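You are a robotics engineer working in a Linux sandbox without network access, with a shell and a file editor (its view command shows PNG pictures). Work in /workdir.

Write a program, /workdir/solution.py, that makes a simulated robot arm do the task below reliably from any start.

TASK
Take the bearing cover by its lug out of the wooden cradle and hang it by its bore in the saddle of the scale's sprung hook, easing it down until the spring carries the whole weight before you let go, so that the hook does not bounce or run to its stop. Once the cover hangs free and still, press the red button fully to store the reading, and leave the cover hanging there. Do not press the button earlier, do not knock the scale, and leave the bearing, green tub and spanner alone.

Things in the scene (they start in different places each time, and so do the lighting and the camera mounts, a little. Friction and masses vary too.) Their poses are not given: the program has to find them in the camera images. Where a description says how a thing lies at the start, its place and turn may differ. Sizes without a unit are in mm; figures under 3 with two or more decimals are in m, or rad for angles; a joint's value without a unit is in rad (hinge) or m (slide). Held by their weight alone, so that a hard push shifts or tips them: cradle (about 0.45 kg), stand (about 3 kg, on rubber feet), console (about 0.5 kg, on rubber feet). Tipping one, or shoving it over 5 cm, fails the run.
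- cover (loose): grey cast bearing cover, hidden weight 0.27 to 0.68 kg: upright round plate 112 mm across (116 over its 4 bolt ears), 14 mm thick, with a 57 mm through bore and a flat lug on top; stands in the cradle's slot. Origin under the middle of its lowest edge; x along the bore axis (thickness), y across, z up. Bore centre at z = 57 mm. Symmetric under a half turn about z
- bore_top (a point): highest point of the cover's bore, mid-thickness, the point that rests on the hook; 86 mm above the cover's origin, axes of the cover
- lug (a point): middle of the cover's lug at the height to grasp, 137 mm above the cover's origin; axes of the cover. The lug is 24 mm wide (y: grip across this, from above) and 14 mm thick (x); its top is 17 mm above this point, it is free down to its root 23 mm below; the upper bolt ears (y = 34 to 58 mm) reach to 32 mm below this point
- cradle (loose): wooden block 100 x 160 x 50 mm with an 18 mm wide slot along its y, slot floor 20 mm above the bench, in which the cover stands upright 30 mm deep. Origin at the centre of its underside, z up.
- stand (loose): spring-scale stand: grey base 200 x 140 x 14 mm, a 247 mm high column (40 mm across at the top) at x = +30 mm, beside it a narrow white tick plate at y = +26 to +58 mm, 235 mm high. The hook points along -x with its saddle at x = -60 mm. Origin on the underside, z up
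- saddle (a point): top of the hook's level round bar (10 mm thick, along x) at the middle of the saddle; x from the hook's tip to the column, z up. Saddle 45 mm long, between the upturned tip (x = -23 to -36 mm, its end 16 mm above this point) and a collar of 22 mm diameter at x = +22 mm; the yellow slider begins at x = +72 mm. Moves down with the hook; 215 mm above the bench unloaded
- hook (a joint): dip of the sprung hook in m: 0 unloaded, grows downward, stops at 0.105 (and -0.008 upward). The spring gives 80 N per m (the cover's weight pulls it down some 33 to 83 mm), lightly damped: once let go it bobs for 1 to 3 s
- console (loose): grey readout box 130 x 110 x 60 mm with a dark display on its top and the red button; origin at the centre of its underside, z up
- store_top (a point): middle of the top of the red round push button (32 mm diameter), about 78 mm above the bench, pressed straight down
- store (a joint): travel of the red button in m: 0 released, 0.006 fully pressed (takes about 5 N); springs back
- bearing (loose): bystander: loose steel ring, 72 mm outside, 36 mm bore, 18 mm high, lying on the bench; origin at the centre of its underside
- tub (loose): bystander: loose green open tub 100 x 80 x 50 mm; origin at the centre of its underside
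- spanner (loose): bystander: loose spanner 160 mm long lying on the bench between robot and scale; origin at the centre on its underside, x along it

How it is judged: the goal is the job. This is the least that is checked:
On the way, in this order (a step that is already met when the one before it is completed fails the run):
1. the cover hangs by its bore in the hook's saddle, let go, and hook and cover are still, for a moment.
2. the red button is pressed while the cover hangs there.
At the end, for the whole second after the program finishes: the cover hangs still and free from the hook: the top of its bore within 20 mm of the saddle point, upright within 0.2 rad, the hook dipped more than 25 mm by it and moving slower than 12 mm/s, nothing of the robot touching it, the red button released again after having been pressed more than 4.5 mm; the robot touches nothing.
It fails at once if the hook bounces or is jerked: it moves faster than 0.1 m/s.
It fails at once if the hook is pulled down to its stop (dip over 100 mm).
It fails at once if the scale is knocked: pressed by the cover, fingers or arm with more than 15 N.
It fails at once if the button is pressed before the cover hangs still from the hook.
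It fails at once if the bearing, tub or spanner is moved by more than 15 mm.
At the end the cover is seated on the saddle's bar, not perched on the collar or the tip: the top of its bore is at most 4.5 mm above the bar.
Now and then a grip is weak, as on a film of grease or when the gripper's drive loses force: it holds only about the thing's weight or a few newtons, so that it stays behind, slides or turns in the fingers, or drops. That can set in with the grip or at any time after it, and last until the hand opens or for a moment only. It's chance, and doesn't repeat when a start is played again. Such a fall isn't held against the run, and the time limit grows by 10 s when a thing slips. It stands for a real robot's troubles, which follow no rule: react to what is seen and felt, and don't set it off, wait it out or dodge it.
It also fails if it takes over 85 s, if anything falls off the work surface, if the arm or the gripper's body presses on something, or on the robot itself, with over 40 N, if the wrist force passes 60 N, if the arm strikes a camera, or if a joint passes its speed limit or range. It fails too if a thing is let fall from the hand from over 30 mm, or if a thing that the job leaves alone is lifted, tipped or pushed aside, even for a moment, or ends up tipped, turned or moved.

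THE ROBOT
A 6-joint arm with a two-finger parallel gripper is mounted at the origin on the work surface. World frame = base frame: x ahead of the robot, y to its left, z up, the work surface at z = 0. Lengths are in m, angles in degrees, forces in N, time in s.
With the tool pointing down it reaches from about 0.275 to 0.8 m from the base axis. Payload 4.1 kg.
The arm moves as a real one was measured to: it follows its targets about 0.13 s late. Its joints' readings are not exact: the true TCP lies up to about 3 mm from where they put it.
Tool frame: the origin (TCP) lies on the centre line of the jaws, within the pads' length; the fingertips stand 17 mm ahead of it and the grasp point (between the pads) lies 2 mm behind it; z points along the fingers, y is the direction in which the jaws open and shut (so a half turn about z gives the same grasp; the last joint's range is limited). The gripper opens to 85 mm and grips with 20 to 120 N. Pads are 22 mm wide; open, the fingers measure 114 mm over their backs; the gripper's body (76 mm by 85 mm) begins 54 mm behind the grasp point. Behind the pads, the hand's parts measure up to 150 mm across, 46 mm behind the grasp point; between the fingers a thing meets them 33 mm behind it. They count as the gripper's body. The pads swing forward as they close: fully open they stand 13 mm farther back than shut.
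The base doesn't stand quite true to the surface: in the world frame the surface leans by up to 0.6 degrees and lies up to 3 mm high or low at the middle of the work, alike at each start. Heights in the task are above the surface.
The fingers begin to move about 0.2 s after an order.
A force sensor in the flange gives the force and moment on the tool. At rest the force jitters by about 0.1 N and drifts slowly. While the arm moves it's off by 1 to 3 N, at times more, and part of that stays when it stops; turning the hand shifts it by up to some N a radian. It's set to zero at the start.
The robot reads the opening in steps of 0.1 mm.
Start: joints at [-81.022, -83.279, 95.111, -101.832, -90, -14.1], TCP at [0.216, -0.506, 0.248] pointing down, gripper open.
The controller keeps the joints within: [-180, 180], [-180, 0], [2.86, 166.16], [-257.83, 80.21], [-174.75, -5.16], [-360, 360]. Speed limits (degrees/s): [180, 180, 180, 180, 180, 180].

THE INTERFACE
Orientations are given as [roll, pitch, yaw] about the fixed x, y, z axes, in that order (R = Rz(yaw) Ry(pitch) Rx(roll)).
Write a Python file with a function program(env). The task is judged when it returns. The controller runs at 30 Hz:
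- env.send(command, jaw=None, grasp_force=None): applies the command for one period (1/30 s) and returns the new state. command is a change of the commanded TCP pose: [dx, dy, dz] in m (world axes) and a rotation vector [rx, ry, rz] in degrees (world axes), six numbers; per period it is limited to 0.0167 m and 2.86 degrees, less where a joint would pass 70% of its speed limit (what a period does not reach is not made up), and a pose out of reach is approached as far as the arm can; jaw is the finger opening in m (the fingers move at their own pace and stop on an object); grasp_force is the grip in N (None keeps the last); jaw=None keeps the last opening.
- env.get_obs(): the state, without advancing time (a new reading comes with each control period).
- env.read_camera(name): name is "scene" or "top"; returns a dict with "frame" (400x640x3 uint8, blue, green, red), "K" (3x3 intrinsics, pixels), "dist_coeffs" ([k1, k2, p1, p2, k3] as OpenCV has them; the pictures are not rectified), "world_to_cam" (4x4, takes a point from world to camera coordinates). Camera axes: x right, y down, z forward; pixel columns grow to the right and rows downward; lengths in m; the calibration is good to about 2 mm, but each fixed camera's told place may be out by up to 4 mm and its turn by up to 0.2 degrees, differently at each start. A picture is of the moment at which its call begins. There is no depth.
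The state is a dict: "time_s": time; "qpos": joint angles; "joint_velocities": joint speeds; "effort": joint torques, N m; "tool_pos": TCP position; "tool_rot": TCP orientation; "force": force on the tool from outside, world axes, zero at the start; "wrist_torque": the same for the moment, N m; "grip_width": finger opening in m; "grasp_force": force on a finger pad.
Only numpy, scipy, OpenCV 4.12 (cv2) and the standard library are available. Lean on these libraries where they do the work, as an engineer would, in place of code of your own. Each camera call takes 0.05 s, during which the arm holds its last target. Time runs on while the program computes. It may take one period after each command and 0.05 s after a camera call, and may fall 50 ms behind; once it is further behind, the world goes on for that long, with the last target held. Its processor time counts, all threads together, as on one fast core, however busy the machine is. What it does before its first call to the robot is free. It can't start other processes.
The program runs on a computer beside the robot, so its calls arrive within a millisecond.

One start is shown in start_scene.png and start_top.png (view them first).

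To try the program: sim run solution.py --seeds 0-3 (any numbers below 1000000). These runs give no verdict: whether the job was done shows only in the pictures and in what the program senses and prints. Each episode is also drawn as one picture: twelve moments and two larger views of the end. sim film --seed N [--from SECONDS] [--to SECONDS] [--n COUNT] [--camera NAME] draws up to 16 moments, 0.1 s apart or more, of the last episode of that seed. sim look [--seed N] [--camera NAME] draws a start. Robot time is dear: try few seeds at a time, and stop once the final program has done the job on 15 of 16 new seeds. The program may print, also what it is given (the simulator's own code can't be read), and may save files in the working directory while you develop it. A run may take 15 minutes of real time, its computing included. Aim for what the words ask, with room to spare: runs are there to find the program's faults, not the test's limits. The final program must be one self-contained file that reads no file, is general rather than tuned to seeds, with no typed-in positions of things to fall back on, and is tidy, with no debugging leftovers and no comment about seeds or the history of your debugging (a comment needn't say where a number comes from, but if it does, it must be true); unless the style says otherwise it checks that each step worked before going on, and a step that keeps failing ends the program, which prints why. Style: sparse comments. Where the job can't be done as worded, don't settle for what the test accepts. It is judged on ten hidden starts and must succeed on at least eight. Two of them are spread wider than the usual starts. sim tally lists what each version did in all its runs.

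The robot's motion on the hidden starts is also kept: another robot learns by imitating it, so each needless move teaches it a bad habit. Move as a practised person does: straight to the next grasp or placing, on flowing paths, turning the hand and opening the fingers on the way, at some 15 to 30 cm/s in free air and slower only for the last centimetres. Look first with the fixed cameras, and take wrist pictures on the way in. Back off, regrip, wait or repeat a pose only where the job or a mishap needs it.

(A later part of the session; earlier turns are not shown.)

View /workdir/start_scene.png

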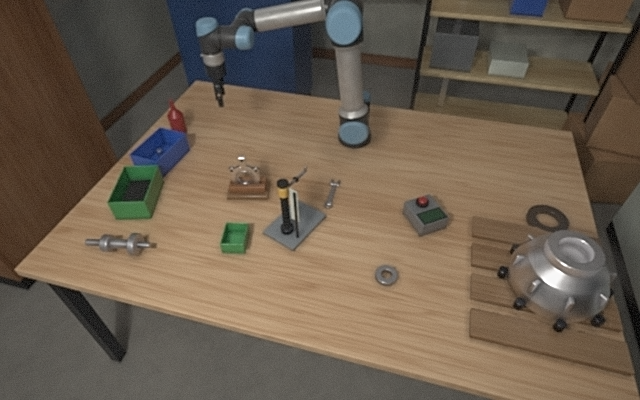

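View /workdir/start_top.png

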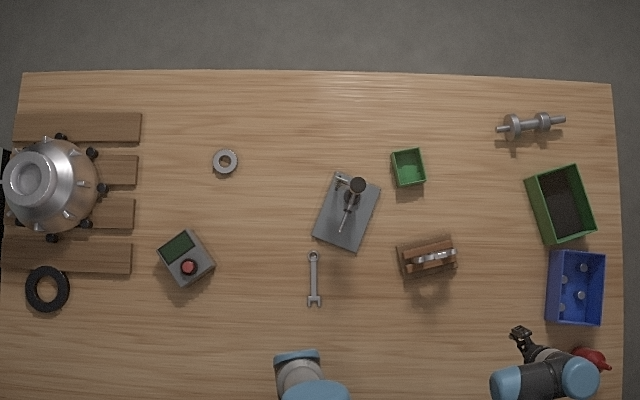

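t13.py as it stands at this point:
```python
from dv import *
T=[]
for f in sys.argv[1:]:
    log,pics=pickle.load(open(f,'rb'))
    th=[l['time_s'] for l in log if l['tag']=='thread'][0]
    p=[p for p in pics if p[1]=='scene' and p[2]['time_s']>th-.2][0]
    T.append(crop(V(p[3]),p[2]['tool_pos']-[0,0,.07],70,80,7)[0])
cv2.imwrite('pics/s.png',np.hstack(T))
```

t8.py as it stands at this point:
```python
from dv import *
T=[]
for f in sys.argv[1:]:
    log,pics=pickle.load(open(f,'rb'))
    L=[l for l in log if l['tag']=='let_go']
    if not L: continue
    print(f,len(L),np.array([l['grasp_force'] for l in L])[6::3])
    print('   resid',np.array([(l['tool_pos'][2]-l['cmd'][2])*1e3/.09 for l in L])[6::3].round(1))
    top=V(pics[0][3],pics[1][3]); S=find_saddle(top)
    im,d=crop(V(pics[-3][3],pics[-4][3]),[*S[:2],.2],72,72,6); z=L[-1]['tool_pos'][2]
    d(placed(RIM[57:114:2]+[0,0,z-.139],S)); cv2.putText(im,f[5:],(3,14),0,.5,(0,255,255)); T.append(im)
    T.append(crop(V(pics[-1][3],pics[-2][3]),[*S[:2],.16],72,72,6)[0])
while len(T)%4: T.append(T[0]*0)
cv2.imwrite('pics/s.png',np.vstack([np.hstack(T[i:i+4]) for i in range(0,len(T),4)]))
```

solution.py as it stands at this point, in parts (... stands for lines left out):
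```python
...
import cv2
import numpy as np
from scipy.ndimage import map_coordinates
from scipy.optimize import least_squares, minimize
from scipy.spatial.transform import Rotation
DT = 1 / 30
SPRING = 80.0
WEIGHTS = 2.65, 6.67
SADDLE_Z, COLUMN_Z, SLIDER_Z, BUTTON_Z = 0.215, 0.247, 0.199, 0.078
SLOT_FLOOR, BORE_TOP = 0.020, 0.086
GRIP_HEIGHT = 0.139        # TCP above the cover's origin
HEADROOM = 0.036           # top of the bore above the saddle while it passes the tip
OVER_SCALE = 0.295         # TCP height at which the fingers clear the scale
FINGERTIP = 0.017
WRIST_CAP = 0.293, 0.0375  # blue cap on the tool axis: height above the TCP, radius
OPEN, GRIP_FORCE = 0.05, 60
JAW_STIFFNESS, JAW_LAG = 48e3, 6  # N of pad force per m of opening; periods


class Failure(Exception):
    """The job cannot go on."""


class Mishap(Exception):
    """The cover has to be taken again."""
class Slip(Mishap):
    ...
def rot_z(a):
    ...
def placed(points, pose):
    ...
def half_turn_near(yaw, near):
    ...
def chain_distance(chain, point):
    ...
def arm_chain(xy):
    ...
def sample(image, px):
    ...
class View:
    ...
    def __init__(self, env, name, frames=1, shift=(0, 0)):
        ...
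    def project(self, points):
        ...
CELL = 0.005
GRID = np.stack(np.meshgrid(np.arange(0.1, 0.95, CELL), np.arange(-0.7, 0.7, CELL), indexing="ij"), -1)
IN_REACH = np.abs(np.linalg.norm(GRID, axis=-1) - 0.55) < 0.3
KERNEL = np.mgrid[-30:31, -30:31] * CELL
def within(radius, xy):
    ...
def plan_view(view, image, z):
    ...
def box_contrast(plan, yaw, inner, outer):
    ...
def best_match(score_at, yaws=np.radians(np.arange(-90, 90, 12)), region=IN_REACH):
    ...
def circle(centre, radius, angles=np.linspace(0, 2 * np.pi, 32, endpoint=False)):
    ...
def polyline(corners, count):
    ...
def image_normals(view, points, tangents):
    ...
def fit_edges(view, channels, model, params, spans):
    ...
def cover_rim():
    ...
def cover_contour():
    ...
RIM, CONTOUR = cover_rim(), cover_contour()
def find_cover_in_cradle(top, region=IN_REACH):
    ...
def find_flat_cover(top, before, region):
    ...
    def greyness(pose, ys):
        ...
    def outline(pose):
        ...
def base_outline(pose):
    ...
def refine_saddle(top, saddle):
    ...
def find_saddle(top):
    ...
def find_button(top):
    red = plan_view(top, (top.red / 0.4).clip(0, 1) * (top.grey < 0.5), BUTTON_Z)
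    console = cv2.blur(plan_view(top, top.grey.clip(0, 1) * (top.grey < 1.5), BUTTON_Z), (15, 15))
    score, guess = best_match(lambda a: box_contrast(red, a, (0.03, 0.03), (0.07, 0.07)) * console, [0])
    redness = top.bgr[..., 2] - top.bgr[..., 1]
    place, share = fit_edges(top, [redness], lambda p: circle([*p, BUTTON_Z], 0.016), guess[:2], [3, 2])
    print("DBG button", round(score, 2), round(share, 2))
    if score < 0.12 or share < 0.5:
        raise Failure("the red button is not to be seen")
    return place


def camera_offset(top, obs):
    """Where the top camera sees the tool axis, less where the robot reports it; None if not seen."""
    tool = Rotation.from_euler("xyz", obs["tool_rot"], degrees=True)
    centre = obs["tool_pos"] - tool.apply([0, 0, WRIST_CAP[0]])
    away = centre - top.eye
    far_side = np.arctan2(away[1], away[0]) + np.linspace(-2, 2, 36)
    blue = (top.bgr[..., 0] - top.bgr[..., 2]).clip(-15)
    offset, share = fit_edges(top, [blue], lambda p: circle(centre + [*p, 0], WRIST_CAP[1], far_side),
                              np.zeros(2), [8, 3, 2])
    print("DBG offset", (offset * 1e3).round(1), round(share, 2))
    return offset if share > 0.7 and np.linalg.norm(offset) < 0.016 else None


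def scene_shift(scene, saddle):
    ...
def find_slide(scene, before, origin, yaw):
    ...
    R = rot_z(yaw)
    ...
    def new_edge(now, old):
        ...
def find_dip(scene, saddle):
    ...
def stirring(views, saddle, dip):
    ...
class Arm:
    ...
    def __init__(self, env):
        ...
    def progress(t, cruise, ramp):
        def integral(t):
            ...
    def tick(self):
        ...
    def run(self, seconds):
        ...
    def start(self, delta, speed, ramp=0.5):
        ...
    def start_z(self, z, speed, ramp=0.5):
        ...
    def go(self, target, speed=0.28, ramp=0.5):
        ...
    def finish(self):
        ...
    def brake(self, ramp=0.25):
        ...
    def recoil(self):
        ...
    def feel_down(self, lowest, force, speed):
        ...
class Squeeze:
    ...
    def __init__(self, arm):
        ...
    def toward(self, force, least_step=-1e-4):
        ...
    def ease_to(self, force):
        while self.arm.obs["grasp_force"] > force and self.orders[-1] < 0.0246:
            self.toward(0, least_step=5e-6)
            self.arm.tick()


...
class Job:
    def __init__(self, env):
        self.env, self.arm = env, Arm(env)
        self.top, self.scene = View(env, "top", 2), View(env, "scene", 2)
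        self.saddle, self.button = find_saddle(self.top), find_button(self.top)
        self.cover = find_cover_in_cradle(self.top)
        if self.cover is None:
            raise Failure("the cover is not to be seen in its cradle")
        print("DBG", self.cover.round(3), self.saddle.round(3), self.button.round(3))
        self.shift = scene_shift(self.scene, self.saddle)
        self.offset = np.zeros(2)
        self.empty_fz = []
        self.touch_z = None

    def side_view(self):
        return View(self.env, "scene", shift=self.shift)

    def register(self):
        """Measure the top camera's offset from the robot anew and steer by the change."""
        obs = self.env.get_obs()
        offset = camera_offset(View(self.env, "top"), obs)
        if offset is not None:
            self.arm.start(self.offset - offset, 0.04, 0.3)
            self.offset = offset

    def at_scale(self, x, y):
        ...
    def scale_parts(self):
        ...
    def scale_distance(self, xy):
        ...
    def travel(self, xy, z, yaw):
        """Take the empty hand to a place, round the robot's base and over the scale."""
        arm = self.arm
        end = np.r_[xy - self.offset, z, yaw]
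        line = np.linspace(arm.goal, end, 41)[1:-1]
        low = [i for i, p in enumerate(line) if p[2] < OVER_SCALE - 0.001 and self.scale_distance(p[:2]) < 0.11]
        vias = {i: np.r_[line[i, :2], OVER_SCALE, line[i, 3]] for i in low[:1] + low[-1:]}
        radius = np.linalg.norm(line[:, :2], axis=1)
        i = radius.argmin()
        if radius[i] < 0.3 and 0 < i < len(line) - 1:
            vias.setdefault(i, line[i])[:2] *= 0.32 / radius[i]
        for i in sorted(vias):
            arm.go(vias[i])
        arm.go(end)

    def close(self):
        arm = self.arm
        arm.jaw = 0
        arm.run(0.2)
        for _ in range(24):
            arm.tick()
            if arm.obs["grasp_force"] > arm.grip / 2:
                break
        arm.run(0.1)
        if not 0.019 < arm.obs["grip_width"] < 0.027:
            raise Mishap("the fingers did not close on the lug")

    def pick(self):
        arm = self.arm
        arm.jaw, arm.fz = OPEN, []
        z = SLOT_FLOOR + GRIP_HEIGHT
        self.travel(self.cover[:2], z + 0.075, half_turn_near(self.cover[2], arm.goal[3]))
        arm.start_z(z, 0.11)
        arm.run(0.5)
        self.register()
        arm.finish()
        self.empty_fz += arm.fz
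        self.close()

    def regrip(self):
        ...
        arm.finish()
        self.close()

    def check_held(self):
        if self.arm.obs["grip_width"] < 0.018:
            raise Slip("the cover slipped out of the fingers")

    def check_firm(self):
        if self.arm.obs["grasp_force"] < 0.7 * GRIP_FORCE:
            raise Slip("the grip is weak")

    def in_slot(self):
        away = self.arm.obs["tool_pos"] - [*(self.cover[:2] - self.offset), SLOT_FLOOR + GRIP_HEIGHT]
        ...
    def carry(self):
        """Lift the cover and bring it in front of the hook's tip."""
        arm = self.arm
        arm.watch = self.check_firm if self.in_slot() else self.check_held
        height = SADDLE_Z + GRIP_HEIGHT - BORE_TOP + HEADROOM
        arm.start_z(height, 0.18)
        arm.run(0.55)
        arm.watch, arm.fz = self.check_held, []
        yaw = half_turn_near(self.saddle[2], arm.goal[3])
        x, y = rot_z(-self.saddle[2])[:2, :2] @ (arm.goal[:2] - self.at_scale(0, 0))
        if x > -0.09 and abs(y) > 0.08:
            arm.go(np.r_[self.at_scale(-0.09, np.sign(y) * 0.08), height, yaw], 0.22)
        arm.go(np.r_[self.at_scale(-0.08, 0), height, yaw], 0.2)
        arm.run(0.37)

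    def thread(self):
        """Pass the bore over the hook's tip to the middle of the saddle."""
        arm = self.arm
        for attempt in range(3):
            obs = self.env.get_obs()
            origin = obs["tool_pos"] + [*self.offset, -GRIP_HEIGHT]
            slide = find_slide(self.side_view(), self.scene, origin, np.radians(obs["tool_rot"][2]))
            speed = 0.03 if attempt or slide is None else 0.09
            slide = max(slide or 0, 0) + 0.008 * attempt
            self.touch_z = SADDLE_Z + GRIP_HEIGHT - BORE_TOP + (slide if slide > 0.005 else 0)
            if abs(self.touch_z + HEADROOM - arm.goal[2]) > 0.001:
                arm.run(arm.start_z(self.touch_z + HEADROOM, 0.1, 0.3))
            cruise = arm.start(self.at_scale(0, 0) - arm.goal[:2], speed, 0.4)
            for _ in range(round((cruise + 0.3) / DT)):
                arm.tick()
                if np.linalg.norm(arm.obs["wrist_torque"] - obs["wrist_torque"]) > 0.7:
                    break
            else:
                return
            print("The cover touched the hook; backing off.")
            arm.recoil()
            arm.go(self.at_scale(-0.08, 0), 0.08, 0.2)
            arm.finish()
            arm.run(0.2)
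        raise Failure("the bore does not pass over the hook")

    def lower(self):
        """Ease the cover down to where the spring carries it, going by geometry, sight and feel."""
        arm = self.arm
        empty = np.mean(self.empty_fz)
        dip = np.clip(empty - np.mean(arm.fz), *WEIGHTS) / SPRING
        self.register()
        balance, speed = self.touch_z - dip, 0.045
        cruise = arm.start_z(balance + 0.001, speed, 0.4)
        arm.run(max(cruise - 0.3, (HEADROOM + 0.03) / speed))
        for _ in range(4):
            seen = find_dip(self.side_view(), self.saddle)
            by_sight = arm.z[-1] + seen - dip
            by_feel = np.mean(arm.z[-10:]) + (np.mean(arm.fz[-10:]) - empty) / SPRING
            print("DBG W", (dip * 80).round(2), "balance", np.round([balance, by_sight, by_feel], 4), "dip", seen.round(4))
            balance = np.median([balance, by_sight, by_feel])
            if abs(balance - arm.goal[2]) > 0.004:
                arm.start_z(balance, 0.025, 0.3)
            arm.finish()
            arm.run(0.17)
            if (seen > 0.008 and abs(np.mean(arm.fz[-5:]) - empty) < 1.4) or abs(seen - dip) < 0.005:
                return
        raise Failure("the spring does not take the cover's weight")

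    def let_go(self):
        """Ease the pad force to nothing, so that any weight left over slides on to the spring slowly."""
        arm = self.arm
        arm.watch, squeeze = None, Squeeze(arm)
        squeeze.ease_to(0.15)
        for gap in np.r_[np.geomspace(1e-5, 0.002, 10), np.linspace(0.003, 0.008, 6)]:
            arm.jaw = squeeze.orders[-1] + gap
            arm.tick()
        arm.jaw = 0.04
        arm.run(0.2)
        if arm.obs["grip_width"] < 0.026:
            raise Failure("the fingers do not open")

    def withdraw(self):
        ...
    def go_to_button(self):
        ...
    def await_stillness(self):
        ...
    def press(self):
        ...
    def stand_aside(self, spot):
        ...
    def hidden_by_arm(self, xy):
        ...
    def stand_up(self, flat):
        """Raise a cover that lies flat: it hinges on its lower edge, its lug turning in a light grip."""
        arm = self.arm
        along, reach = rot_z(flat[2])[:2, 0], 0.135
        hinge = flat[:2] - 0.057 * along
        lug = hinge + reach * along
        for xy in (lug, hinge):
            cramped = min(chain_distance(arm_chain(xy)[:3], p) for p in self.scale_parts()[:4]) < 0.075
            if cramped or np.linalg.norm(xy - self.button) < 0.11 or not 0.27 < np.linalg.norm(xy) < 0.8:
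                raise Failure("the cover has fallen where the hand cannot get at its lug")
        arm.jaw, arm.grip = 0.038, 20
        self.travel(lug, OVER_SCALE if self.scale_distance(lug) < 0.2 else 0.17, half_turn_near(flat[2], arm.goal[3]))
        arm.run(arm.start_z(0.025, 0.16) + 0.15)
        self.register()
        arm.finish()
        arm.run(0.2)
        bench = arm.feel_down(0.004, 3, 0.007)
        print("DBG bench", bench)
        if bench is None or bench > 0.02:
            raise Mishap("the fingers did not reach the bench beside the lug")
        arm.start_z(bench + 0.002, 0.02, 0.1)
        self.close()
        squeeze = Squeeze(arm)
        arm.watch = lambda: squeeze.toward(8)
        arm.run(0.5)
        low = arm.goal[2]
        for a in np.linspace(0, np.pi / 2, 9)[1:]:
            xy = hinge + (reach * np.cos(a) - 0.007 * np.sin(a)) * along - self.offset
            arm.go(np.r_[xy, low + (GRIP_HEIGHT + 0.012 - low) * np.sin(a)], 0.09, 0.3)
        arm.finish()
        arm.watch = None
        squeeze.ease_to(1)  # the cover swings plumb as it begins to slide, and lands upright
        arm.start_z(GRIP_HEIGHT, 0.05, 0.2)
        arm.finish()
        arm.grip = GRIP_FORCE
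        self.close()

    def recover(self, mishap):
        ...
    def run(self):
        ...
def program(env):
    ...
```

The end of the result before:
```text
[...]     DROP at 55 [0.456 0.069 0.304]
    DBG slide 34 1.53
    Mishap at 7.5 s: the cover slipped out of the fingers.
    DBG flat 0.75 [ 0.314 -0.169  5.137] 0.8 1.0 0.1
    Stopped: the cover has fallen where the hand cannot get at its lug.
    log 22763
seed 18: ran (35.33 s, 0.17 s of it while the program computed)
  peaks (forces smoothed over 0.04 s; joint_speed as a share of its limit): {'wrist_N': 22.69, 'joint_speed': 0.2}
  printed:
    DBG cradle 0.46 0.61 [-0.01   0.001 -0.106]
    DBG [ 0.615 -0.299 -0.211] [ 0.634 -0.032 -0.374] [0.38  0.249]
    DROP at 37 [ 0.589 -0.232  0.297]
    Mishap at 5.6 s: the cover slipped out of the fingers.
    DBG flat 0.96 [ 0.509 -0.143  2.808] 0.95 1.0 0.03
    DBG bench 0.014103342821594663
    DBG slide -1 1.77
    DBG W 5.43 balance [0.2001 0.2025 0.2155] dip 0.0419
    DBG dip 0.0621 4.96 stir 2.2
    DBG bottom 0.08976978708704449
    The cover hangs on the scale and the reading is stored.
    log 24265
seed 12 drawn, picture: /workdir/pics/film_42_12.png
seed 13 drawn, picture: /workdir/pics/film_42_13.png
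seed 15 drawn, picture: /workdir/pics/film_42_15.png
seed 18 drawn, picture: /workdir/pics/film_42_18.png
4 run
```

```bash
cd /workdir; python3 plot.py logs/r23805.pkl pics/p0.png 11 33; python3 t13.py logs/r{25191,23805,24265}.pkl; cp pics/s.png pics/s2.png; python3 t8.py logs/r{25191,23805,24265,20203}.pkl | grep -v DBG
```

View /workdir/pics/s2.png

View /workdir/pics/s.png

View /workdir/pics/p0.png

```text
logs/r25191.pkl 169 [59.05 32.48 21.41  5.62  4.47  3.66  2.6   2.17  1.84  1.55  1.29  1.06  0.86  0.68  0.52  0.39  0.34  0.45  0.51  0.45  0.43  0.44  0.48  0.43  0.44  0.46  0.4   0.39  0.42  0.41  0.37  0.35  0.38
  0.36  0.42  0.35  0.38  0.3   0.35  0.29  0.32  0.35  0.28  0.31  0.26  0.3   0.26  0.27  0.26  0.25  0.35  0.04  0.    0.    0.  ]
   resid [-0.7 -0.8 -0.8 -0.7 -0.7 -0.6 -0.6 -0.6 -0.5 -0.5 -0.5 -0.4 -0.5 -0.4 -0.5 -0.4 -0.4 -0.5 -0.4 -0.5 -0.5 -0.4 -0.5 -0.5 -0.4 -0.4 -0.4 -0.5 -0.4 -0.4 -0.4 -0.5 -0.5 -0.5 -0.5 -0.4 -0.3 -0.5 -0.4
 -0.5 -0.5 -0.4 -0.5 -0.5 -0.5 -0.5 -0.5 -0.5 -0.4 -0.5 -0.5 -0.2  0.   0.   0. ]
logs/r23805.pkl 57 [60.9  60.9  29.73 15.27  9.62  8.44  5.93  4.57  3.39  0.66  0.26  1.08  0.78  0.2   0.    0.    0.  ]
   resid [-0.1 -0.   0.1  0.   0.3  0.3  0.4  0.4  0.4  0.5  0.2 -0.2 -0.3 -0.2  0.   0.   0. ]
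logs/r24265.pkl 97 [59.65 59.64 22.94  6.62  2.31  2.07  1.83  1.62  1.44  1.26  1.11  0.96  0.83  0.71  0.63  0.56  0.46  0.39  0.32  0.23  0.23  0.2   0.16  0.13  0.11  0.07  0.04  0.06  0.    0.    0.  ]
   resid [-0.1 -0.  -0.   0.   0.3  0.4  0.4  0.4  0.3  0.4  0.5  0.5  0.5  0.4  0.5  0.6  0.6  0.6  0.6  0.5  0.5  0.5  0.3  0.3  0.3  0.2  0.1  0.1  0.   0.  -0.1]
logs/r20203.pkl 83 [59.79 59.79 25.96 12.75  8.02  7.53  5.72  4.63  3.91  3.19  2.68  2.28  1.93  1.64  1.37  0.98  0.73  0.29  0.08  0.01  0.    0.    0.    0.    0.    0.  ]
   resid [-0.6 -0.7 -0.6 -0.5 -0.4 -0.4 -0.2 -0.3 -0.   0.1  0.2  0.3  0.4  0.4  0.4  0.4  0.5  0.4  0.3 -0.  -0.  -0.  -0.1 -0.  -0.   0.1]
```

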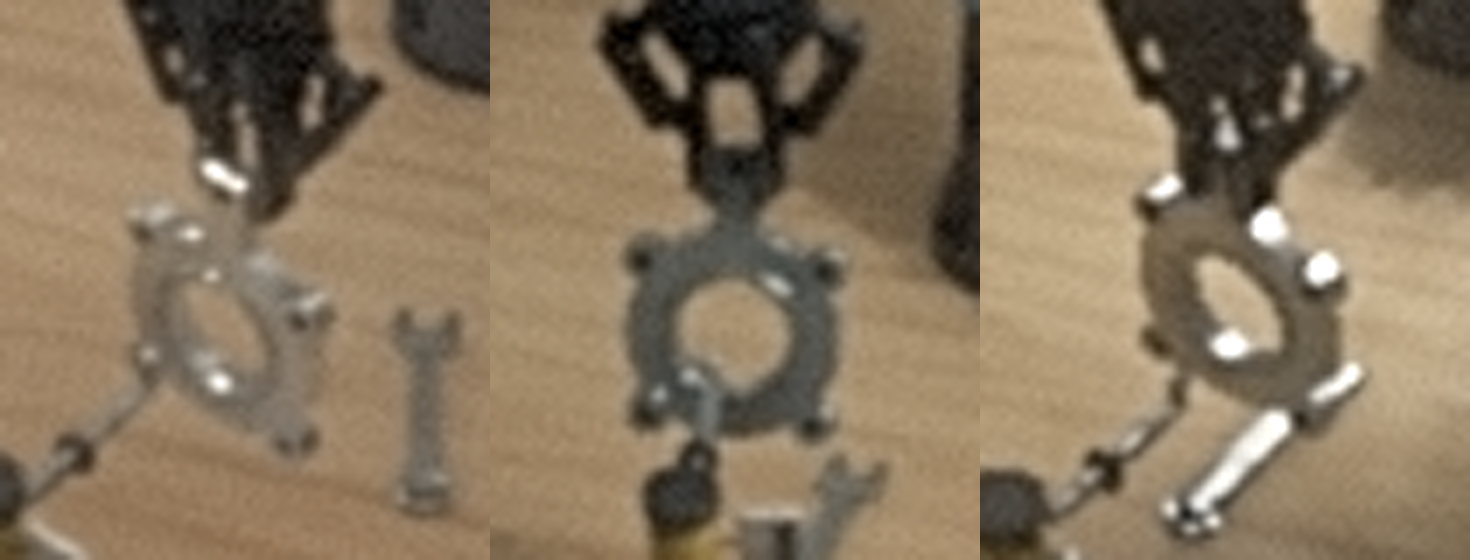

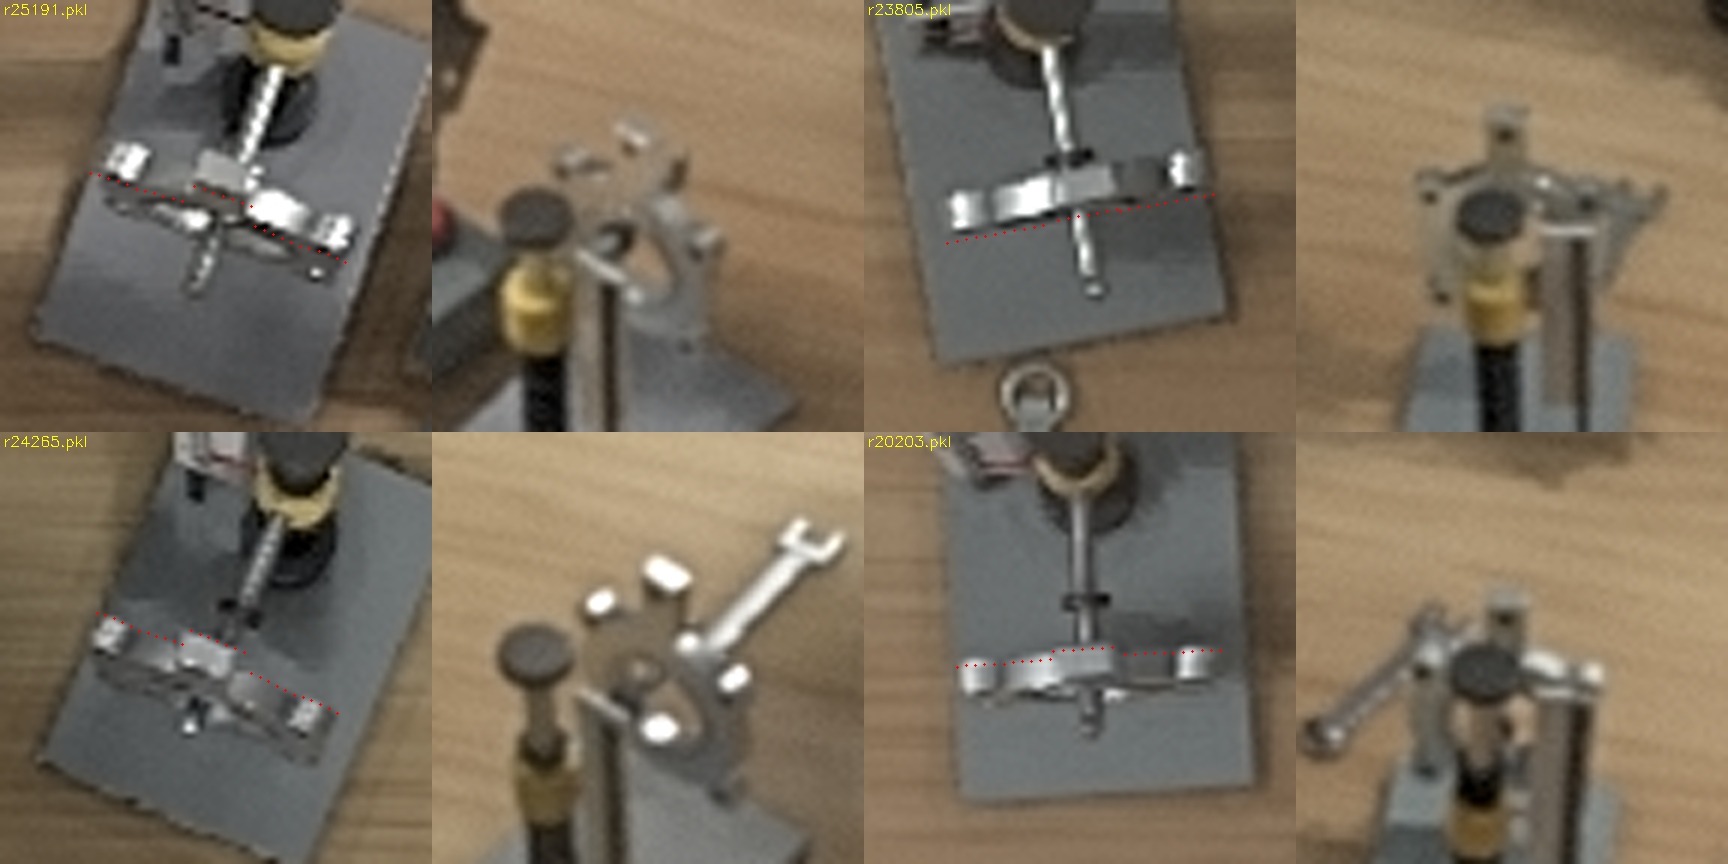

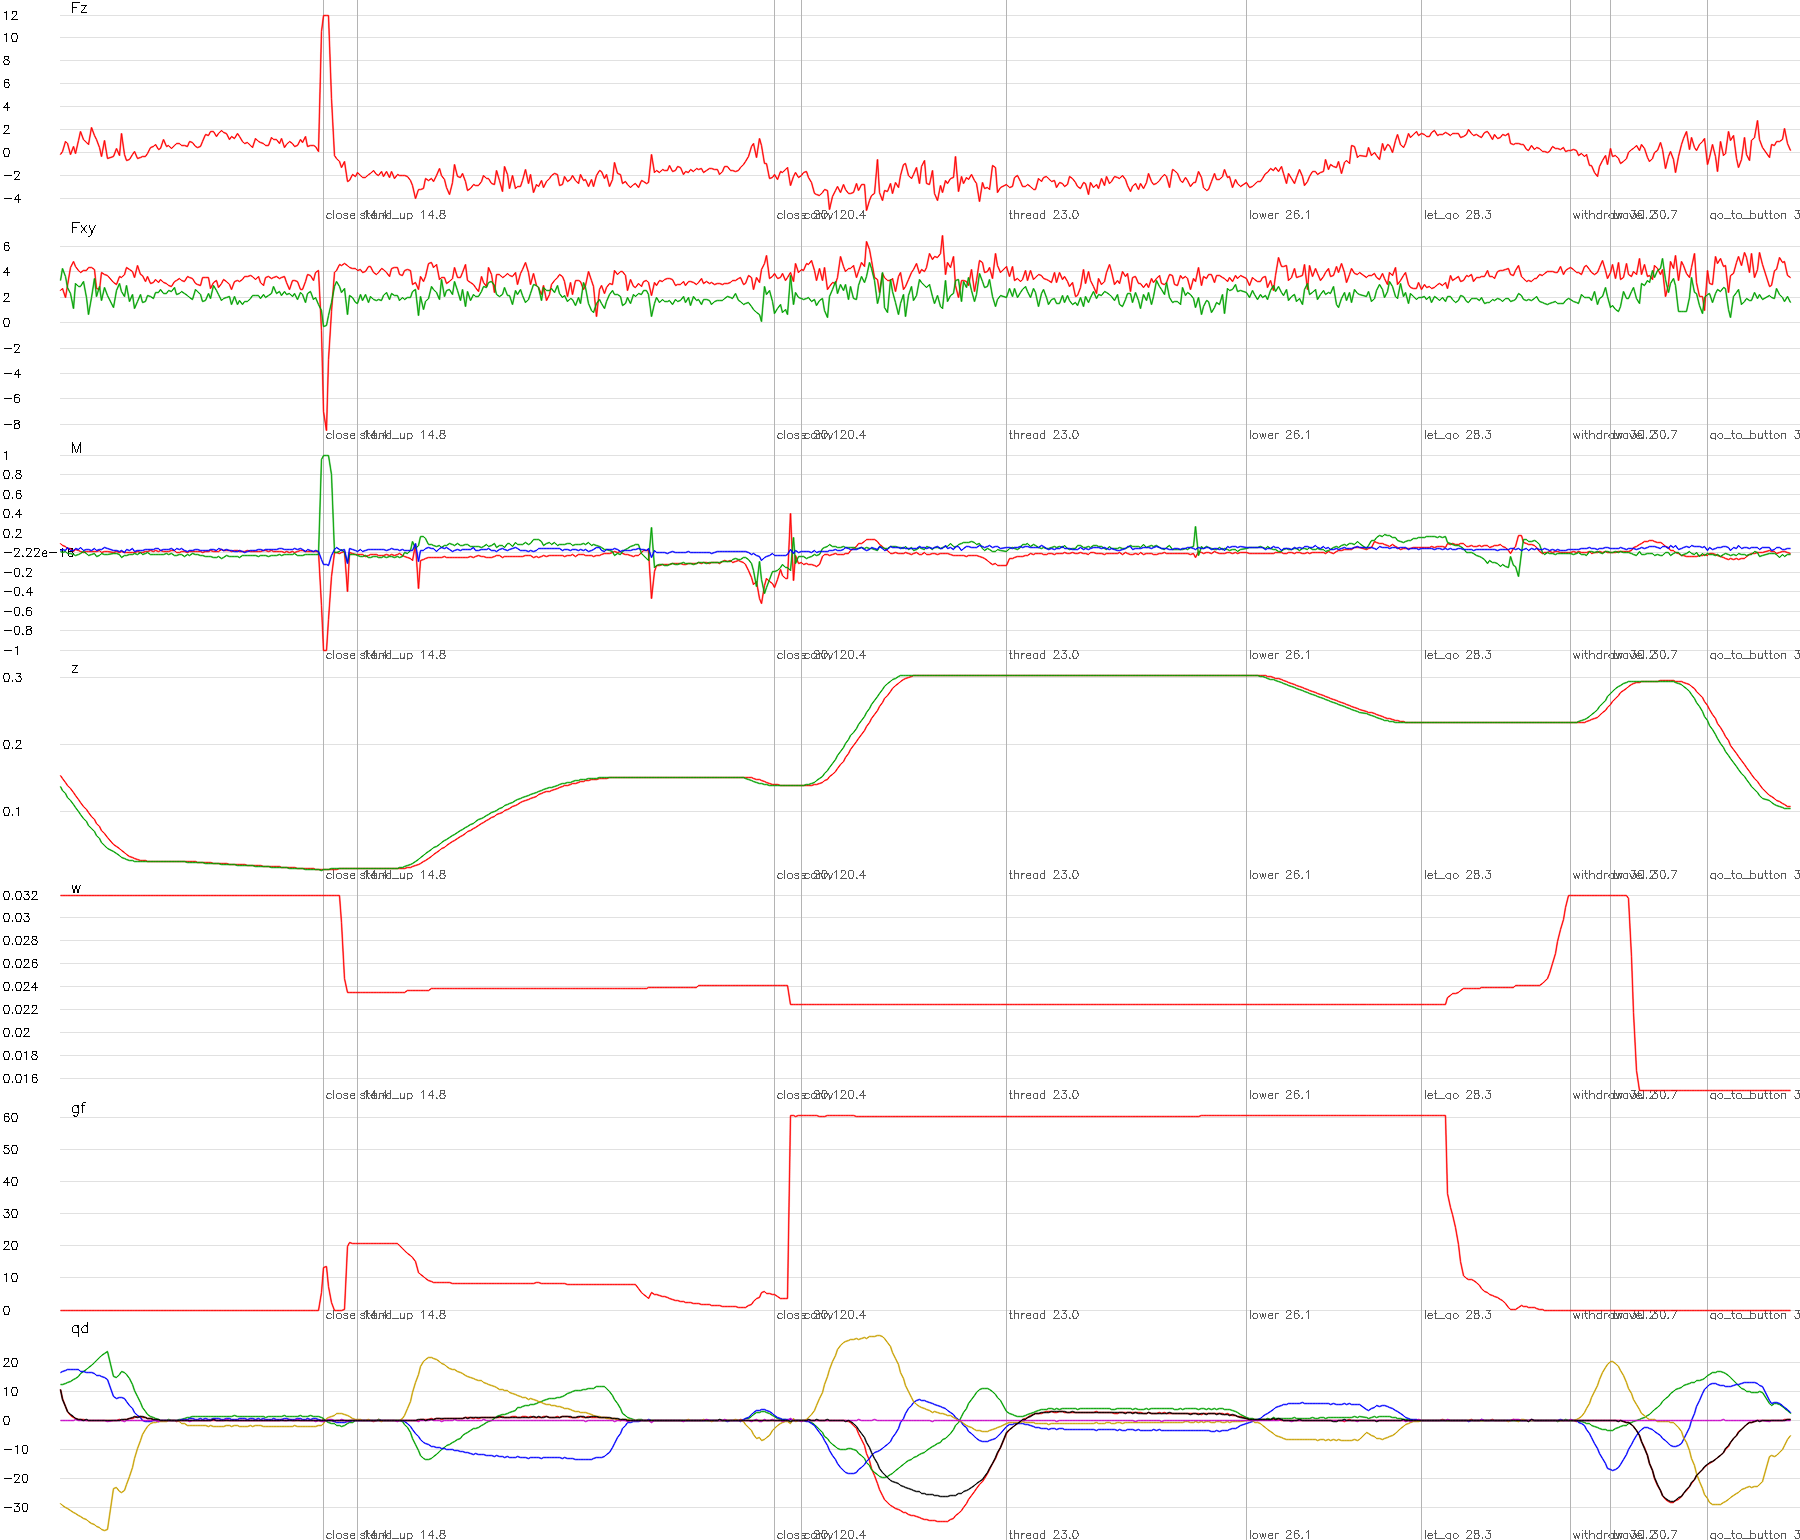

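```bash
cd /workdir; python3 - <<'E'
s=open('solution.py').read()
def rep(a,b):
    global s
    assert s.count(a)==1,a
    s=s.replace(a,b)
rep('''        squeeze.ease_to(0.15)
        for gap in np.r_[np.geomspace(1e-5, 0.002, 10), np.linspace(0.003, 0.008, 6)]:
            arm.jaw = squeeze.orders[-1] + gap
            arm.tick()
''','''        squeeze.ease_to(0.6)
        step = EASING
        while arm.jaw < 0.03:
            step = min(step * (1.5 if arm.obs["grasp_force"] < 0.15 else 1.05), 0.001)
            arm.jaw += step
            arm.tick()
''')
rep('''        while self.arm.obs["grasp_force"] > force and self.orders[-1] < 0.0246:
            self.toward(0, least_step=5e-6)
            self.arm.tick()
''','''        while True:
            self.toward(0, least_step=EASING)
            self.arm.tick()
            if self.arm.obs["grasp_force"] < force or self.arm.jaw > 0.0246:
                return
''')
rep('''  # N of pad force per m of opening; periods
''','''  # N of pad force per m of opening; periods
EASING = 5e-6              # jaw step per period for the last newtons of pad force
''')
rep('''        arm.watch = lambda: squeeze.toward(8)
        arm.run(0.5)''','''        arm.watch = lambda: squeeze.toward(1.25 * self.weight())
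        arm.run(0.8)''')
rep('''        self.empty_fz = []
        self.touch_z = None
''','''        self.empty_fz, self.loaded_fz = [], []
        self.overhang = 0.0  # of the held cover, along the tool's x
        self.touch_z = None
''')
rep('''    def register(self):''','''    def weight(self):
        """The sensor's error averages out over a move, so the empty and the loaded moves are compared."""
        if not self.loaded_fz:
            return np.mean(WEIGHTS)
        return np.clip(np.mean(self.empty_fz) - np.mean(self.loaded_fz), *WEIGHTS)

    def register(self):''')
rep('''        self.empty_fz += arm.fz
''','''        self.empty_fz += arm.fz[first:]
        self.overhang = 0.0
''')
rep('''        arm.jaw, arm.fz = OPEN, []
''','''        arm.jaw, first = OPEN, len(arm.fz)
''')
rep('''    def check_firm(self):''','''    def check_and_weigh(self):
        self.check_held()
        self.loaded_fz.append(self.arm.fz[-6])  # a little late, which leaves out a cover that is falling

    def check_firm(self):''')
rep('arm.watch, arm.fz = self.check_held, []','arm.watch, self.loaded_fz = self.check_and_weigh, []')
rep('''        empty = np.mean(self.empty_fz)
        dip = np.clip(empty - np.mean(arm.fz), *WEIGHTS) / SPRING
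''','''        arm.watch = self.check_held
        empty, dip = np.mean(self.empty_fz), self.weight() / SPRING
''')
rep('''        arm = self.arm
        for attempt in range(3):''','''        arm = self.arm
        overhang = self.overhang * rot_z(arm.goal[3])[:2, 0]
        for attempt in range(3):''')
rep('[*self.offset, -GRIP_HEIGHT]','[*(self.offset + overhang), -GRIP_HEIGHT]')
rep('self.at_scale(0, 0) - arm.goal[:2], speed','self.at_scale(0, 0) - overhang - arm.goal[:2], speed')
rep('''        arm.grip = GRIP_FORCE
        self.close()''','''        arm.grip = GRIP_FORCE
        self.close()
        self.overhang = 0.007 * np.cos(flat[2] - arm.goal[3])  # the turning lug works toward one edge of the pads''')
rep('''        arm.run(0.37)''','''        arm.run(0.4)''')
open('solution.py','w').write(s)
E
cat solution.py harness.py drop.py > dev.py; sim run dev.py --seeds 12,13 | grep -v -e 'DBG offset' -e 'DBG stand' -e 'DBG button' | tee o.txt; L=$(grep -o 'log [0-9]*' o.txt | sed 's/log \(.*\)/logs\/r\1.pkl/'); python3 t13.py $L; cp pics/s.png pics/s2.png; python3 t8.py $L | grep -v DBG; python3 -c "
import cv2,numpy as np
a,b=cv2.imread('pics/s.png'),cv2.imread('pics/s2.png'); cv2.imwrite('pics/s.png',np.vstack([a,np.pad(b,((0,0),(0,a.shape[1]-b.shape[1]),(0,0)))]))"
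```

View /workdir/pics/s.png

```text
seed 12: ran (10.03 s, 0.13 s of it while the program computed)
  peaks (forces smoothed over 0.04 s; joint_speed as a share of its limit): {'wrist_N': 3.72, 'joint_speed': 0.23}
  printed:
    DBG cradle 0.62 0.63 [ 0.005 -0.014  0.019]
    DBG [ 0.53   0.266 -0.505] [ 0.618 -0.049 -0.332] [ 0.585 -0.206]
    DROP at 23 [0.529 0.265 0.228]
    Mishap at 6.5 s: the cover slipped out of the fingers.
    DBG flat 0.93 [0.594 0.146 5.353] 0.89 1.0 0.08
    Stopped: the cover has fallen where the hand cannot get at its lug.
    log 26191
seed 13: ran (34.93 s, 0.12 s of it while the program computed)
  peaks (forces smoothed over 0.04 s; joint_speed as a share of its limit): {'wrist_N': 27.71, 'joint_speed': 0.43}
  printed:
    DBG cradle 0.43 0.65 [-0.001  0.011  0.094]
    DBG [0.389 0.386 0.618] [ 0.469 -0.082  0.17 ] [ 0.451 -0.316]
    DROP at 37 [0.382 0.31  0.297]
    Mishap at 7.2 s: the cover slipped out of the fingers.
    DBG flat 0.79 [0.338 0.207 3.426] 0.88 1.0 0.14
    DBG bench 0.012846182874889802
    DBG slide 6 1.77
    DBG W 3.05 balance [0.2358 0.2337 0.2402] dip 0.0135
    DBG dip 0.0331 2.65 stir 1.8
    DBG bottom 0.09224938436683264
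    The cover hangs on the scale and the reading is stored.
    log 27805
seed 12 drawn, picture: /workdir/pics/film_44_12.png
seed 13 drawn, picture: /workdir/pics/film_44_13.png
2 run
logs/r27805.pkl 52 [59.42 59.42 21.56  5.3   0.44  0.28  0.19  0.12  0.28  0.07  0.01  0.01  0.    0.    0.    0.  ]
   resid [-0.3 -0.2 -0.3 -0.2  0.1  0.1  0.1  0.1 -0.1 -0.   0.   0.   0.1 -0.1  0.   0.1]
Traceback (most recent call last):
  File "/workdir/t13.py", line 5, in <module>
    th=[l['time_s'] for l in log if l['tag']=='thread'][0]
       ~~~~~~~~~~~~~~~~~~~~~~~~~~~~~~~~~~~~~~~~~~~~~~~~^^^
IndexError: list index out of range
```

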